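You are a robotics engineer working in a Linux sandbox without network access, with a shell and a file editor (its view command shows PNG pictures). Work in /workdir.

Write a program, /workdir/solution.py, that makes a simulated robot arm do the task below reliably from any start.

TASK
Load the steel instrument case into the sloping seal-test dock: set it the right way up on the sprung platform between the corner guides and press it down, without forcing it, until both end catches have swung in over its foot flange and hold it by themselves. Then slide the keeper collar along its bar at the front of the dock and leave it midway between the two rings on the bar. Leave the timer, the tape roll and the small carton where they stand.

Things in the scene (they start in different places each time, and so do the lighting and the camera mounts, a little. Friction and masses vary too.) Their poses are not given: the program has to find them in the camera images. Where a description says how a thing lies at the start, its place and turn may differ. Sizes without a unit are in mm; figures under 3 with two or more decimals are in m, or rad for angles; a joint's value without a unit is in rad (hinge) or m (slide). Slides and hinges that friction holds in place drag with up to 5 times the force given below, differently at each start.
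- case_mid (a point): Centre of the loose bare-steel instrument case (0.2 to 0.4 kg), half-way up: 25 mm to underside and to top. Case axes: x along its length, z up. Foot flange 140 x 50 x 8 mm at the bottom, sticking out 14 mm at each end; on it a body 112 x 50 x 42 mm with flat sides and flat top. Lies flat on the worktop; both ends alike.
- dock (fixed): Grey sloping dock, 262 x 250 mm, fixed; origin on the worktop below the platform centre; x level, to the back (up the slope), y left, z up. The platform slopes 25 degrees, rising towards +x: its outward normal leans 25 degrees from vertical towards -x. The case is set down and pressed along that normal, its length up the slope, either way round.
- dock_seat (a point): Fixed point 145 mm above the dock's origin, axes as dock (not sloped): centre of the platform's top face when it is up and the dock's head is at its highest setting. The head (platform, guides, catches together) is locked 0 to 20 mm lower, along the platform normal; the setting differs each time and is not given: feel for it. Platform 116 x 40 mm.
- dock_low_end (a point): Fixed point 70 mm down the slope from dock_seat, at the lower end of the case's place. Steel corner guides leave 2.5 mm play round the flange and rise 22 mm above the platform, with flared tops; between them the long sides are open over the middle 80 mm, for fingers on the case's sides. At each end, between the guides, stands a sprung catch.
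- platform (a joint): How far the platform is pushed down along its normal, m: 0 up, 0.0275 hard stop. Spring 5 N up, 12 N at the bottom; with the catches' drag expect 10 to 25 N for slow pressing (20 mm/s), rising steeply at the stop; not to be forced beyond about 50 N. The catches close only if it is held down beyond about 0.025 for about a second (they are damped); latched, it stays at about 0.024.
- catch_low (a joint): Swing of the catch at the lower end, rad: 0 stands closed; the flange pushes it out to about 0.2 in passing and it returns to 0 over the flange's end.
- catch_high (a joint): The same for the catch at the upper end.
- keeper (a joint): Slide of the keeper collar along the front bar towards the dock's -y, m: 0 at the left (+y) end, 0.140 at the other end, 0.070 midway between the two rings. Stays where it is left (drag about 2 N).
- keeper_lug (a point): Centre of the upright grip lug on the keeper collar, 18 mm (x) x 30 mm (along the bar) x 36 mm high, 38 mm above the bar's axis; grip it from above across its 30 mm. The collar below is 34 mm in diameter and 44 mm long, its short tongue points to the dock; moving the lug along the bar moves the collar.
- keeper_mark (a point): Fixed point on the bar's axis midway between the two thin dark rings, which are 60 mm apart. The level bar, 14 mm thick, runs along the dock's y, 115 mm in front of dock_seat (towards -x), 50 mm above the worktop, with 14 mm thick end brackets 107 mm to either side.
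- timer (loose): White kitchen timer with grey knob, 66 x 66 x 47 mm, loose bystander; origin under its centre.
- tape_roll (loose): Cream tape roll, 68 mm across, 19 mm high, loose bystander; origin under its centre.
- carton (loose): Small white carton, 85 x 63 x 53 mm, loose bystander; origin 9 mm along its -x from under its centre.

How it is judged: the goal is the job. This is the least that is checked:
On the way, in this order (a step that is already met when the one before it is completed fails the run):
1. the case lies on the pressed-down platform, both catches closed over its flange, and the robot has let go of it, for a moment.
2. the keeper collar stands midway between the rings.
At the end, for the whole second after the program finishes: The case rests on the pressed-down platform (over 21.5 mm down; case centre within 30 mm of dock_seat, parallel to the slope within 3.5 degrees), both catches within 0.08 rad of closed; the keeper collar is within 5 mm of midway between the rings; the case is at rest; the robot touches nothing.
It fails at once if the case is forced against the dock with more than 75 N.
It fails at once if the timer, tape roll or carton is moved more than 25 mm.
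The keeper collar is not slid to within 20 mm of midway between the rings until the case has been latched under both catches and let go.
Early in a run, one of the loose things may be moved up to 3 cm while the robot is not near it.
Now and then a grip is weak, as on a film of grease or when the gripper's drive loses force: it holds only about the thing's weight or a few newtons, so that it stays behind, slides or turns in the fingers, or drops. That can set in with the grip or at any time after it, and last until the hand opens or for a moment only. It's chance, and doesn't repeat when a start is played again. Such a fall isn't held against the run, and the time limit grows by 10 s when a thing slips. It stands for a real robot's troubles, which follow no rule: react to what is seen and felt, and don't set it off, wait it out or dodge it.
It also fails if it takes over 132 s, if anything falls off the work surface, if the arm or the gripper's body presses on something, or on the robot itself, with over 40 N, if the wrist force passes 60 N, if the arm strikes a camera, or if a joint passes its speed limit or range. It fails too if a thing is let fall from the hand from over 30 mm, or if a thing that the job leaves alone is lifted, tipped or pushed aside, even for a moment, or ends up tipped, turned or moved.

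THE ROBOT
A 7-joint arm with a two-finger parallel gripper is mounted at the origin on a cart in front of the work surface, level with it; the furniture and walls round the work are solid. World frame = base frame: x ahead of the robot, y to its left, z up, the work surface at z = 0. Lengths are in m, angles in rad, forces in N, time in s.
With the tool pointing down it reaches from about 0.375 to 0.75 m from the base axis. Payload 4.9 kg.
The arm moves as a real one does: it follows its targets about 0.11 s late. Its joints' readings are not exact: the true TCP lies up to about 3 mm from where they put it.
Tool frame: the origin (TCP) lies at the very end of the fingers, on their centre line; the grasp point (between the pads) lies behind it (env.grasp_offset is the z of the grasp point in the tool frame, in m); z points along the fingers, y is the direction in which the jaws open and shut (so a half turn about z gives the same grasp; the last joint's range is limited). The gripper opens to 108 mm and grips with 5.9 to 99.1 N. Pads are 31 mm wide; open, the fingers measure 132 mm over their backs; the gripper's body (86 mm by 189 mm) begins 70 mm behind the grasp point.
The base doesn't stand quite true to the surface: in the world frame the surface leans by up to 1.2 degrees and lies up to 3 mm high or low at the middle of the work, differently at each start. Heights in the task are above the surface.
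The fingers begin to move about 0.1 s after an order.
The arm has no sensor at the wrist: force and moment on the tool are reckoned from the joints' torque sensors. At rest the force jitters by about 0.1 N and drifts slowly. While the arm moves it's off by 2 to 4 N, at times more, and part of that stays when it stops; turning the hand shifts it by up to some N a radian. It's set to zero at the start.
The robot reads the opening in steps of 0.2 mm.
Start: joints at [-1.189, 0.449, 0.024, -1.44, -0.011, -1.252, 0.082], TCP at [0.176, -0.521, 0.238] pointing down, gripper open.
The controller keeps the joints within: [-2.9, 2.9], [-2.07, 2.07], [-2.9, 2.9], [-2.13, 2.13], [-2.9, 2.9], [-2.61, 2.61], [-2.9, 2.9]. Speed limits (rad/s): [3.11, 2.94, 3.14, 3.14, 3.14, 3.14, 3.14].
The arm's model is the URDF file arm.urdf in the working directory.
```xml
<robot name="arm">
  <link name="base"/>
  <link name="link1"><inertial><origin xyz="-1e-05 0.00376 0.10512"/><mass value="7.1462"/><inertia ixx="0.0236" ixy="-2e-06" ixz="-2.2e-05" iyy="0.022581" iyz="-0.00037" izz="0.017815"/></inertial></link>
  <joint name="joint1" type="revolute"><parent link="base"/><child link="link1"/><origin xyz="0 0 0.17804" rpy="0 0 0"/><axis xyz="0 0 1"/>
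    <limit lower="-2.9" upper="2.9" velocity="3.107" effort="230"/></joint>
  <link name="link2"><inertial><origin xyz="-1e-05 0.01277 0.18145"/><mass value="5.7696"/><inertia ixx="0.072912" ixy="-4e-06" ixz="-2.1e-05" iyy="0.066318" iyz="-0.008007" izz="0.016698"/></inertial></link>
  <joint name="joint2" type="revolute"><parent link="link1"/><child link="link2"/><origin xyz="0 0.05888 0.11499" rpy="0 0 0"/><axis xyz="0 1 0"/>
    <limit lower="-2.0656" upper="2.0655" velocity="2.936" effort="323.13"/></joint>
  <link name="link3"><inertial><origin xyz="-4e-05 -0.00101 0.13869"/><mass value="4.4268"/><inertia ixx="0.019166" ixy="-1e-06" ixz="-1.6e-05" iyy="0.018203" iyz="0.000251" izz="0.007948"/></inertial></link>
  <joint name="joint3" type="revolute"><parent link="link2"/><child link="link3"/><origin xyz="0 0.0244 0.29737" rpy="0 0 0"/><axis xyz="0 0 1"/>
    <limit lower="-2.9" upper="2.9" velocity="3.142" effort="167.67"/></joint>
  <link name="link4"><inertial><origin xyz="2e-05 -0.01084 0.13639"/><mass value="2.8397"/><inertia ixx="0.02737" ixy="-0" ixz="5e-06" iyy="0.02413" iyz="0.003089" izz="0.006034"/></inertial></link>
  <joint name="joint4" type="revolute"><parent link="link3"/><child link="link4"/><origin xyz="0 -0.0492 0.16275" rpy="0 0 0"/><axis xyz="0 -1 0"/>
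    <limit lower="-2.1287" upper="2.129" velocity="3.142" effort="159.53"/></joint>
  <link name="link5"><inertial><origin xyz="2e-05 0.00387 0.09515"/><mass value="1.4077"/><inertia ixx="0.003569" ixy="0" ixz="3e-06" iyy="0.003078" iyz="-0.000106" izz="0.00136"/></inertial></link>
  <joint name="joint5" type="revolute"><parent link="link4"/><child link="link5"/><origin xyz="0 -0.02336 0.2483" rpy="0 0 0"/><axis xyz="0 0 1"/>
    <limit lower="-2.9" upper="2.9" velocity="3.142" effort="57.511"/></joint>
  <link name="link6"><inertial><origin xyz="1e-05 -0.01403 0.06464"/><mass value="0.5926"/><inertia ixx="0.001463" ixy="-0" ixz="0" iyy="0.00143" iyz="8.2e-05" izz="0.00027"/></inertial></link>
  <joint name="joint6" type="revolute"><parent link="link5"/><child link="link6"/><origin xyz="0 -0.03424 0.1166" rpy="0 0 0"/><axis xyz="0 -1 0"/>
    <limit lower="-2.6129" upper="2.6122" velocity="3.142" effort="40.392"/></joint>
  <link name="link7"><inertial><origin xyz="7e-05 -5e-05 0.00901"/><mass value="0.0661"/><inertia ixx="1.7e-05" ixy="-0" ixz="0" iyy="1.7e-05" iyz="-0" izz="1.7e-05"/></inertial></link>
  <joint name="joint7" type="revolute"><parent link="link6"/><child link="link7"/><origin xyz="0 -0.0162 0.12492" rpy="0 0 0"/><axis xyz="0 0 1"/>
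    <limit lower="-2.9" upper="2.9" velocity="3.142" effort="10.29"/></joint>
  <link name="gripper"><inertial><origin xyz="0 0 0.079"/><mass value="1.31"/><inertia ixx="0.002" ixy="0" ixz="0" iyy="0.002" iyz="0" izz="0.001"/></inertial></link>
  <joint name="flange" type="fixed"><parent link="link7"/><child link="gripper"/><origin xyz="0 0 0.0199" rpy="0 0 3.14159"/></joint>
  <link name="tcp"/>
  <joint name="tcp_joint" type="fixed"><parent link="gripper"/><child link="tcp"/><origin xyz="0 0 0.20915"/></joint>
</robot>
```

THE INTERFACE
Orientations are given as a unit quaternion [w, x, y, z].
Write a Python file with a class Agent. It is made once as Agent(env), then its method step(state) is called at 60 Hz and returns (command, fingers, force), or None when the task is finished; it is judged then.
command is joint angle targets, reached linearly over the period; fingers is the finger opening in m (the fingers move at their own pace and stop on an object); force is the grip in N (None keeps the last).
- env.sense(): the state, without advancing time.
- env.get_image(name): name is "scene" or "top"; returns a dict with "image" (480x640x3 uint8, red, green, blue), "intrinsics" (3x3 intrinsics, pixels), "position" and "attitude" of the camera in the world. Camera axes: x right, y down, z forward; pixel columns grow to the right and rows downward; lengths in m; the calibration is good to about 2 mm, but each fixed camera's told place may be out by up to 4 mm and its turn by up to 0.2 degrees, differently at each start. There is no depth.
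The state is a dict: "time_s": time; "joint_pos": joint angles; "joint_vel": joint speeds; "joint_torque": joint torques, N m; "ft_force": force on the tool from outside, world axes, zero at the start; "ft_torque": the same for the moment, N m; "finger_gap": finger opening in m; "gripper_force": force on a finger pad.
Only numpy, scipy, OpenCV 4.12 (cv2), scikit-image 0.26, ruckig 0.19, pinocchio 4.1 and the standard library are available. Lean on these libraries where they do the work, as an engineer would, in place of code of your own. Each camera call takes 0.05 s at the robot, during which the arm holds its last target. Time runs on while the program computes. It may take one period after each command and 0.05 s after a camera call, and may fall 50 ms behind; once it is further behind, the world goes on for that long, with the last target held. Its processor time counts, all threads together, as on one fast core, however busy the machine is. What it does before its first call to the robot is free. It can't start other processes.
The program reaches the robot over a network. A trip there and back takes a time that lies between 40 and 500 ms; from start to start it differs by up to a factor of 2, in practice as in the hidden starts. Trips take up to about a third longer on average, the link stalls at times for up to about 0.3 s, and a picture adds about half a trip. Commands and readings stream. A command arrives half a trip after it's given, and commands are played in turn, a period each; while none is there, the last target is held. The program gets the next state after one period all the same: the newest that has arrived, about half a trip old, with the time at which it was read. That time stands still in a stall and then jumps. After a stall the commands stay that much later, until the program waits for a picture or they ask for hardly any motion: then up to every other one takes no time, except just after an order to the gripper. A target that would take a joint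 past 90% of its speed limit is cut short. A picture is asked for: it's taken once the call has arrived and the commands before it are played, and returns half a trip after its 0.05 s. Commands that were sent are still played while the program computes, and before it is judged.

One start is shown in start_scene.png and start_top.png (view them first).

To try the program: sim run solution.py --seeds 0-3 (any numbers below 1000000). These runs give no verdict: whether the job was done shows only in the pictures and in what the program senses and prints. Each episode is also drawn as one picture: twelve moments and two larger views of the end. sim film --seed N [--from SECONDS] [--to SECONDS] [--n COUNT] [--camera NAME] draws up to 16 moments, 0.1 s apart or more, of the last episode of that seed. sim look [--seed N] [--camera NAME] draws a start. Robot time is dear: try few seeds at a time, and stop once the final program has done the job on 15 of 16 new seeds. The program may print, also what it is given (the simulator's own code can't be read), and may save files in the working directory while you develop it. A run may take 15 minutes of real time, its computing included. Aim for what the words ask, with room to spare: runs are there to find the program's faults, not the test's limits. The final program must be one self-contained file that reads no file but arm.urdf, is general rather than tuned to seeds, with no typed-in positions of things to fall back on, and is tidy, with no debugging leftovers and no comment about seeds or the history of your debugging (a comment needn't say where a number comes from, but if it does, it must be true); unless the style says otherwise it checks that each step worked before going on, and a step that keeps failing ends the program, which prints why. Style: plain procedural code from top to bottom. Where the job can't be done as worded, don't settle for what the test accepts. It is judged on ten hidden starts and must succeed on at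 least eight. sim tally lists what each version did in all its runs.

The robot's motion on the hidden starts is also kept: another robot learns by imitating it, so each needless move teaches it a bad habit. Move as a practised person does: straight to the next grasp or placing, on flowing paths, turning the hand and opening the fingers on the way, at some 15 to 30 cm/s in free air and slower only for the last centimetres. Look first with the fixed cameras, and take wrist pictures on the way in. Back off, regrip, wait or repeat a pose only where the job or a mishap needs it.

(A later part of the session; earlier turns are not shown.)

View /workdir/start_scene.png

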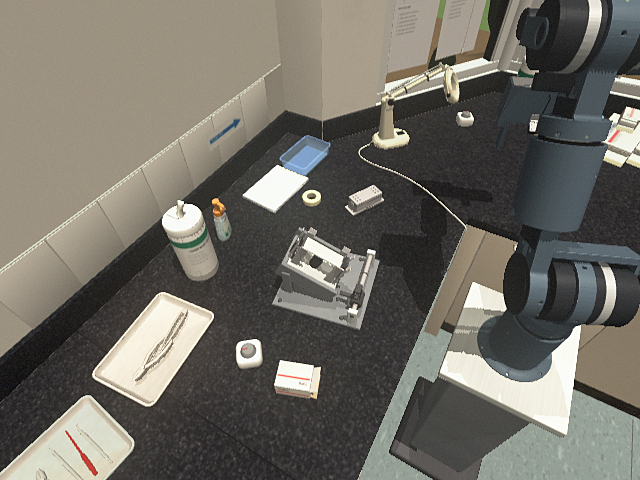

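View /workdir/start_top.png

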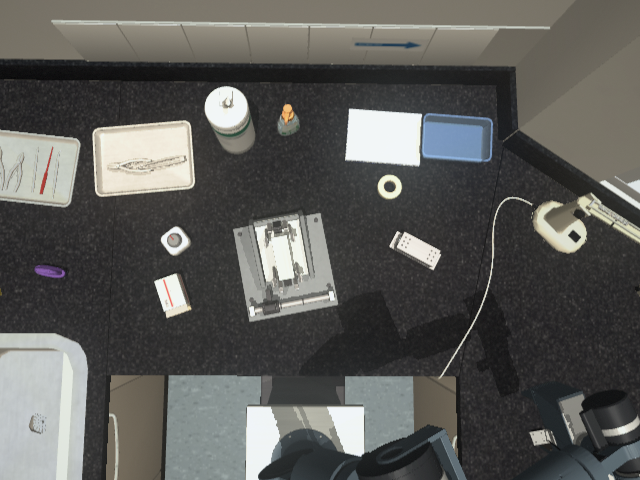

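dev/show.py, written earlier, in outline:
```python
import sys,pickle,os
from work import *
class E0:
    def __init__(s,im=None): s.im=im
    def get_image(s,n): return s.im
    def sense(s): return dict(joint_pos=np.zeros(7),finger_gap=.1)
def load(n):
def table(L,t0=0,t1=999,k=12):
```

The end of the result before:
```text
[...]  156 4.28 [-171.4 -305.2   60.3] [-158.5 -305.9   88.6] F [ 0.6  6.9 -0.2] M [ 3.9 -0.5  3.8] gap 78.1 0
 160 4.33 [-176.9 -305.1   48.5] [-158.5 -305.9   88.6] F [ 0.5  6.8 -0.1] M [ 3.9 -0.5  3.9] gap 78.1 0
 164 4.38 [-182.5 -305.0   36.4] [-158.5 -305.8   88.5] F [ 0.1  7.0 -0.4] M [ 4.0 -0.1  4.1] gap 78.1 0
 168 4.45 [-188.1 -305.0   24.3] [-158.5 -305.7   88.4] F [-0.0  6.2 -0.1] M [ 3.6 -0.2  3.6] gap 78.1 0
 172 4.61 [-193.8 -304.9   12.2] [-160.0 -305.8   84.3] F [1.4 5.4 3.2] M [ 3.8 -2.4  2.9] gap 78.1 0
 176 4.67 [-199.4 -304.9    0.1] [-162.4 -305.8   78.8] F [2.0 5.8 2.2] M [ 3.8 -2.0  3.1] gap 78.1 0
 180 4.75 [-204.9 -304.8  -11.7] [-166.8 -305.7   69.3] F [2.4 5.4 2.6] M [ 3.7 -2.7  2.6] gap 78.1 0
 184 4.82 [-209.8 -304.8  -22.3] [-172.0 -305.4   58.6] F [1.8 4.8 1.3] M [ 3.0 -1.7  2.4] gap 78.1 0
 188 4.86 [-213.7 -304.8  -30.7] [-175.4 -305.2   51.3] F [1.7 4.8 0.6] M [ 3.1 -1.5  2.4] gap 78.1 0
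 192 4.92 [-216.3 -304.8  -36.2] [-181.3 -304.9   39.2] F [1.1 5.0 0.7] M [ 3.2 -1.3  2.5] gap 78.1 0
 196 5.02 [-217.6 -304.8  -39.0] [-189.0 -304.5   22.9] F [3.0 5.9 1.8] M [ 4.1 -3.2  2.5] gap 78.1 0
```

```bash
cd /workdir; sim film --seed 1 --from 3.7 --to 5.2 --n 2; sim film --seed 1 --from 0 --to 5.2 --n 2 --camera top;  sim film --seed 0 --from 3.9 --to 5.38 --n 2; python3 -c "
import cv2,glob,os,numpy as np
f=sorted(glob.glob('pics/part*'),key=os.path.getmtime)[-3:]
o=[]
for n,(x,y) in zip(f,((365,175),(430,240),(320,215))):
    a=cv2.imread(n); o.append(np.hstack([cv2.resize(a[y-50:y+50,x+k-75:x+k+75],None,fx=6,fy=6,interpolation=cv2.INTER_CUBIC) for k in (0,600)]))
cv2.imwrite('/tmp/b.png',np.vstack(o))"
```

View /tmp/b.png

```text
picture: /workdir/pics/part_3_1.png
picture: /workdir/pics/part_4_1.png
picture: /workdir/pics/part_5_0.png
```

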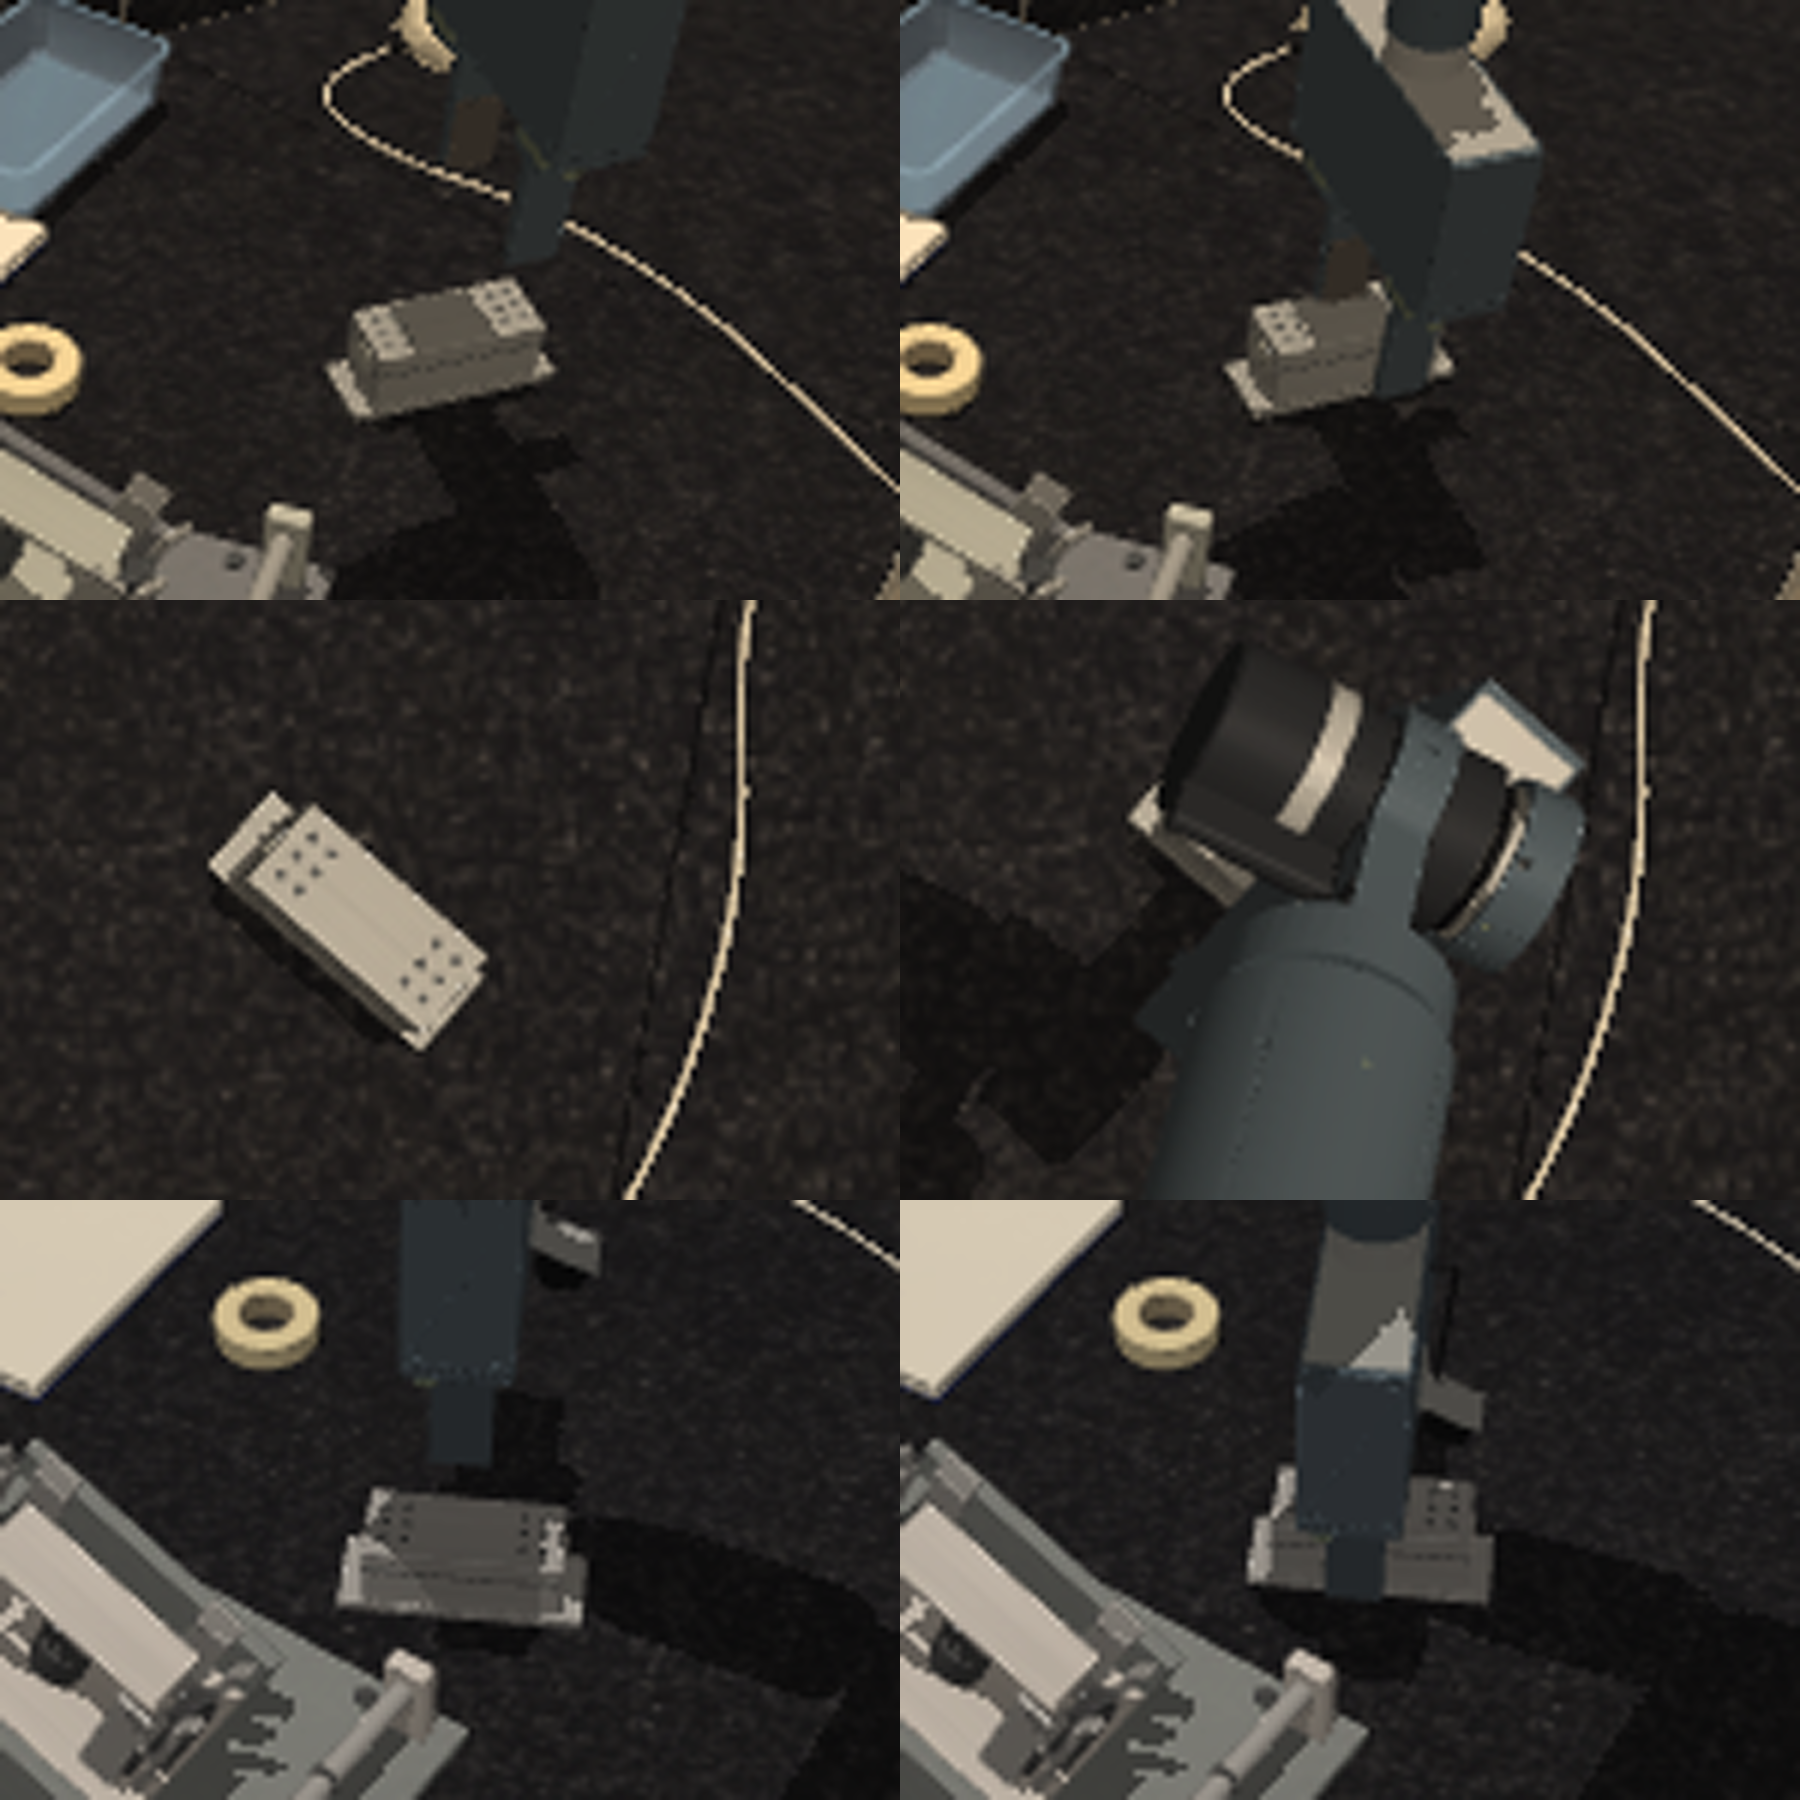

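```bash
cd /workdir; sim film --seed 0 --from 3.0 --to 4.5 --n 16; sim film --seed 1 --from 2.6 --to 4.1 --n 16;  sim film --seed 2 --from 0.5 --to 4.25 --n 16; python3 -c "
import cv2,glob,os,numpy as np
f=sorted(glob.glob('pics/part*'),key=os.path.getmtime)[-3:]
o=[]
for n,(x,y) in zip(f,((160,112),(184,92),(178,108))):
    a=cv2.imread(n); print(a.shape); t=[cv2.resize(a[225*(k//4)+y-35:225*(k//4)+y+20,300*(k%4)+x-25:300*(k%4)+x+25],None,fx=4.5,fy=4.5,interpolation=cv2.INTER_CUBIC) for k in range(16)]
    for i in t: cv2.drawMarker(i,(112,157),(0,0,255))
    o+=[np.hstack(t[:8]),np.hstack(t[8:])]
cv2.imwrite('/tmp/b.png',np.vstack(o))"; python3 - <<'E'
import sys; sys.path.insert(0,'/workdir/dev')
from show import *
for n in ('ac5759','65886c'):
    L=load(n); print([(a[0],a[2]['time_s']) for a in L['im']])
    print([(round(s['time_s'],2),tool_pose(arm,s['joint_pos'])[:3,3]*1e3) for s in L['st'][40:150:12]])
E
```

View /tmp/b.png

```text
picture: /workdir/pics/part_6_0.png
picture: /workdir/pics/part_7_1.png
picture: /workdir/pics/part_8_2.png
(900, 1200, 3)
(900, 1200, 3)
(900, 1200, 3)
[('top', 0.3917), ('scene', 0.9167), ('scene', 3.9083)]
[(1.74, array([ 179.5, -519.1,  237.9])), (1.97, array([ 202.8, -504.6,  237.6])), (2.17, array([ 246.9, -478.2,  237.3])), (2.36, array([ 293.3, -449.7,  235.8])), (2.57, array([ 343.3, -419.4,  231.8])), (2.77, array([ 390.9, -390.5,  225.5])), (2.93, array([ 429.8, -366.3,  217.4])), (3.14, array([ 477.1, -337.6,  200.1])), (4.02, array([ 510.3, -318.9,  155.8])), (4.2, array([ 510.2, -318.9,  155.7]))]
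[('top', 0.3), ('scene', 0.7917), ('scene', 4.0), ('scene', 8.7833), ('top', 9.3)]
[(1.62, array([ 183.6, -512.9,  237.5])), (1.82, array([ 206.9, -490.7,  237.9])), (1.98, array([ 237.2, -461.4,  237.8])), (2.2, array([ 282.8, -417.2,  236.5])), (2.41, array([ 324.5, -376.5,  233.9])), (2.62, array([ 366.1, -335.9,  230.7])), (2.82, array([ 405.4, -296.6,  224.7])), (3.02, array([ 446.7, -256.5,  215.7])), (3.23, array([ 485.5, -218.7,  201.8])), (3.42, array([ 516.4, -188.0,  178.1]))]
```

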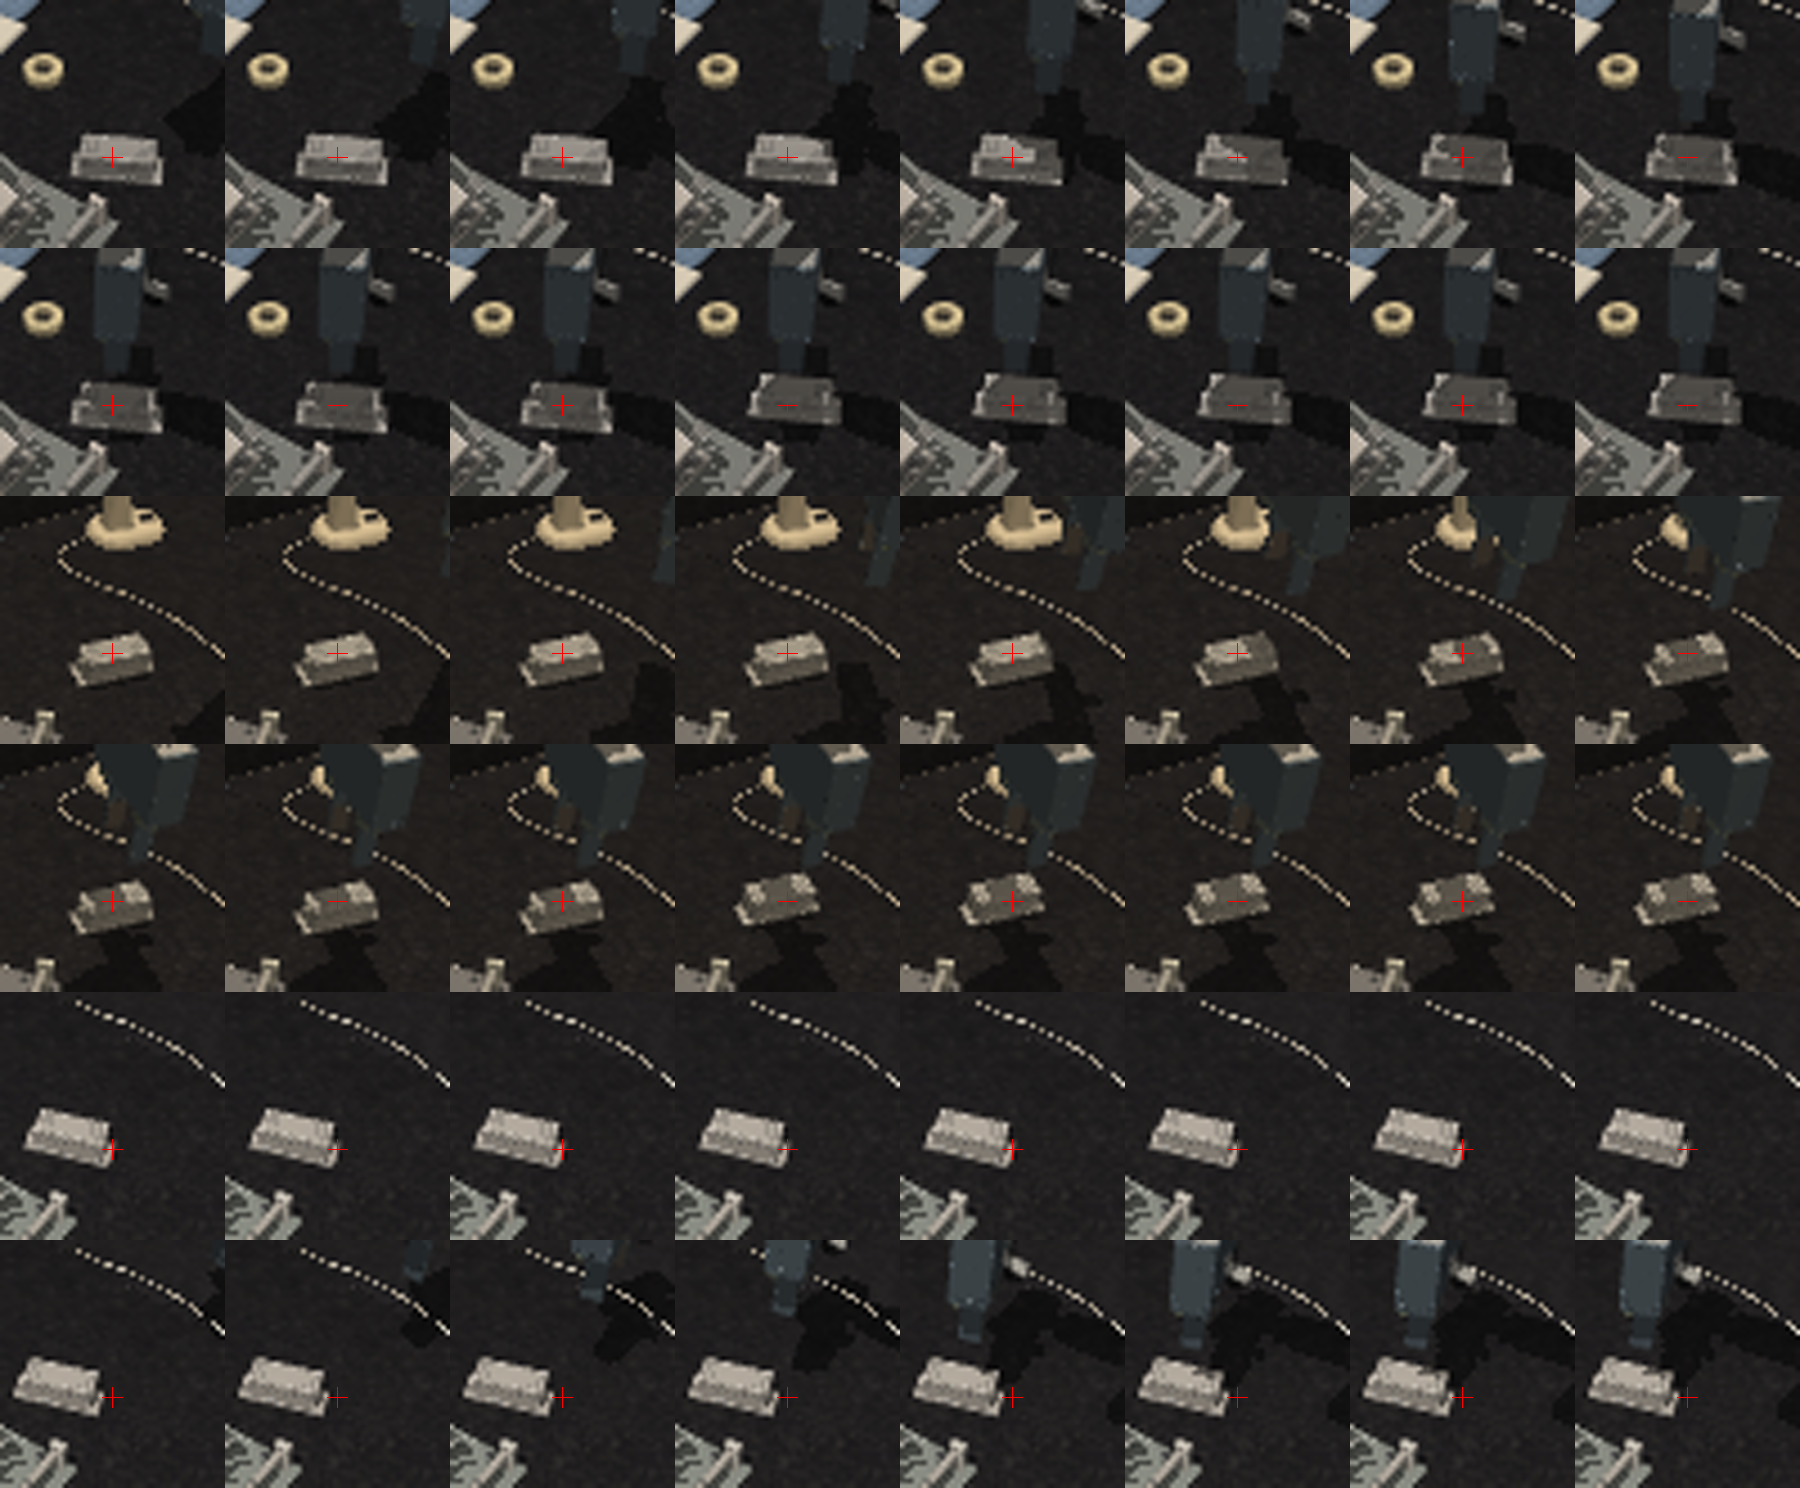

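```bash
cd /workdir; sim film --seed 2 --from 12.2 --to 13.7 --n 2; sim film --seed 2 --from 12.2 --to 13.7 --n 2 --camera top; python3 -c "
import cv2,glob,os,numpy as np
f=sorted(glob.glob('pics/part*'),key=os.path.getmtime)[-2:]
o=[]
for n,(x,y) in zip(f,((282,230),(277,205))):
    a=cv2.imread(n); o.append(np.hstack([cv2.resize(a[y-50:y+50,x+k-55:x+k+55],None,fx=8,fy=8,interpolation=cv2.INTER_CUBIC) for k in (0,600)]))
cv2.imwrite('/tmp/b.png',np.vstack(o))"; python3 - <<'E'
import sys; sys.path.insert(0,'/workdir/dev')
from show import *
np.set_printoptions(precision=2)
L=load('65886c'); plat=L['info']['plat']
t0=L['st'][440]
for i in range(520,len(L['st']),6):
    s=L['st'][i]; T=between(plat,tool_pose(arm,s['joint_pos']))@pose(turn=np.pi*X)
    print(s['time_s'],np.degrees(pin.log3(T[:3,:3])),'dq',(L['cmd'][i-24][0]-s['joint_pos'])*1e3,'tau',s['joint_torque']-t0['joint_torque'])
print(s['joint_pos'])
E
```

View /tmp/b.png

```text
picture: /workdir/pics/part_9_2.png
picture: /workdir/pics/part_10_2.png
11.2583 [-0.04  0.02 -0.02] dq [-0.96  3.73  0.95  0.67  0.43  3.70 -0.33] tau [-6.28 -5.98  3.63  2.08  0.25 -0.24  0.05]
11.3417 [-0.04  0.04 -0.01] dq [-1.10  4.37  0.85  0.81  0.56  4.47 -0.31] tau [-5.56 -6.24  4.08  2.63  0.38 -0.10  0.10]
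11.4667 [-0.04  0.03 -0.00] dq [-0.75  3.38  0.72  0.54  0.50  3.57 -0.12] tau [-5.18 -6.43  4.58  2.81  0.42  0.10  0.10]
11.525 [-0.04  0.02 -0.00] dq [-1.17  5.07  0.86  0.51  0.66  5.25 -0.19] tau [-5.11 -7.02  4.54  2.94  0.41  0.07  0.12]
11.6 [-0.04  0.02 -0.00] dq [-1.46  6.10  0.97  0.54  0.69  6.25 -0.22] tau [-5.45 -7.06  4.27  2.97  0.43  0.14  0.09]
11.7667 [-0.04  0.02  0.00] dq [-0.83  3.64  0.76  0.29  0.42  4.01  0.04] tau [-5.16 -4.25  5.36  2.30  0.81  0.45  0.31]
11.8667 [-0.04  0.05 -0.01] dq [-0.97  4.07  0.76  0.38  0.19  4.81 -0.01] tau [-6.18 -2.32  5.13  2.85  0.50  1.21  0.28]
11.9667 [-0.06  0.15 -0.02] dq [-1.29  4.39  0.65  0.69 -0.34  6.67 -0.05] tau [-7.15 -1.48  4.70  3.21  0.18  2.22  0.24]
11.9917 [-0.07  0.18 -0.02] dq [-2.30  7.53  1.02  0.95 -0.37 10.05 -0.16] tau [-7.53 -1.08  4.56  3.15  0.14  2.45  0.27]
12.1667 [-0.11  0.37 -0.04] dq [-1.98  4.84  0.33  1.29 -1.40 10.48 -0.17] tau [-9.23 -0.39  3.69  4.69 -0.61  4.21  0.15]
12.2667 [-0.11  0.39 -0.02] dq [-2.30  5.59  0.40  1.55 -1.40 11.25  0.10] tau [-10.27   5.19   4.24   5.35  -0.55   4.70   0.22]
12.3667 [-0.12  0.42 -0.02] dq [-2.43  6.40  0.30  1.77 -1.36 12.34  0.00] tau [-10.96   7.34   3.99   5.35  -0.48   5.12   0.26]
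12.4583 [-0.12  0.44 -0.01] dq [-2.55  6.85  0.21  1.96 -1.40 13.08  0.04] tau [-10.48   5.32   4.12   6.01  -0.65   5.42   0.23]
12.5667 [-0.13  0.48 -0.01] dq [-2.22  6.19 -0.19  1.96 -1.26 13.06 -0.06] tau [-10.31   3.56   3.71   6.36  -0.73   5.44   0.23]
12.625 [-0.14  0.49 -0.00] dq [-0.97  3.97 -1.19  1.45 -0.65 11.47 -0.45] tau [-9.46 -0.28  3.22  6.17 -0.75  5.42  0.16]
12.6833 [-0.14  0.50  0.01] dq [ 0.39  1.88 -2.40  0.87  0.16 10.13 -0.79] tau [-7.61 -0.30  2.18  5.30 -0.32  5.38  0.25]
12.8333 [-0.12  0.47  0.02] dq [ 1.15  1.26 -2.85  0.57 -0.00  9.05 -0.25] tau [-4.82 -2.08  1.17  4.63 -0.34  4.95  0.35]
12.95 [-0.11  0.42  0.02] dq [ 1.16  1.32 -2.62  0.53  0.03  8.33 -0.12] tau [-4.55 -1.93  1.30  4.31 -0.21  4.40  0.38]
13.0583 [-0.09  0.38  0.02] dq [ 1.26  1.41 -2.56  0.43  0.13  7.64 -0.06] tau [-3.94 -1.54  1.14  4.08 -0.11  3.98  0.41]
13.1583 [-0.08  0.33  0.02] dq [ 1.46  1.29 -2.52  0.30  0.25  6.89 -0.01] tau [-3.49 -1.93  1.42  3.68  0.01  3.72  0.40]
13.2417 [-0.07  0.31  0.02] dq [ 1.72  1.02 -2.64  0.06  0.50  6.34 -0.07] tau [-3.13 -3.09  1.51  3.29  0.09  3.41  0.42]
13.325 [-0.07  0.28  0.02] dq [ 1.12  3.12 -2.20  0.06  0.62  7.94 -0.06] tau [-3.37 -1.52  1.64  2.96  0.16  3.26  0.40]
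13.4667 [-0.07  0.26  0.01] dq [ 0.00  5.08 -1.25  0.09  0.07  9.60  0.25] tau [-5.17  6.83  2.40  2.65  0.05  4.21  0.37]
13.5667 [-0.06  0.26 -0.01] dq [-0.68  6.43 -0.89  0.41 -0.19 10.77  0.01] tau [-7.23  5.73  2.23  3.16 -0.05  4.30  0.25]
[ 0.37  0.49 -0.18 -1.87 -0.13 -0.38  0.45]
```

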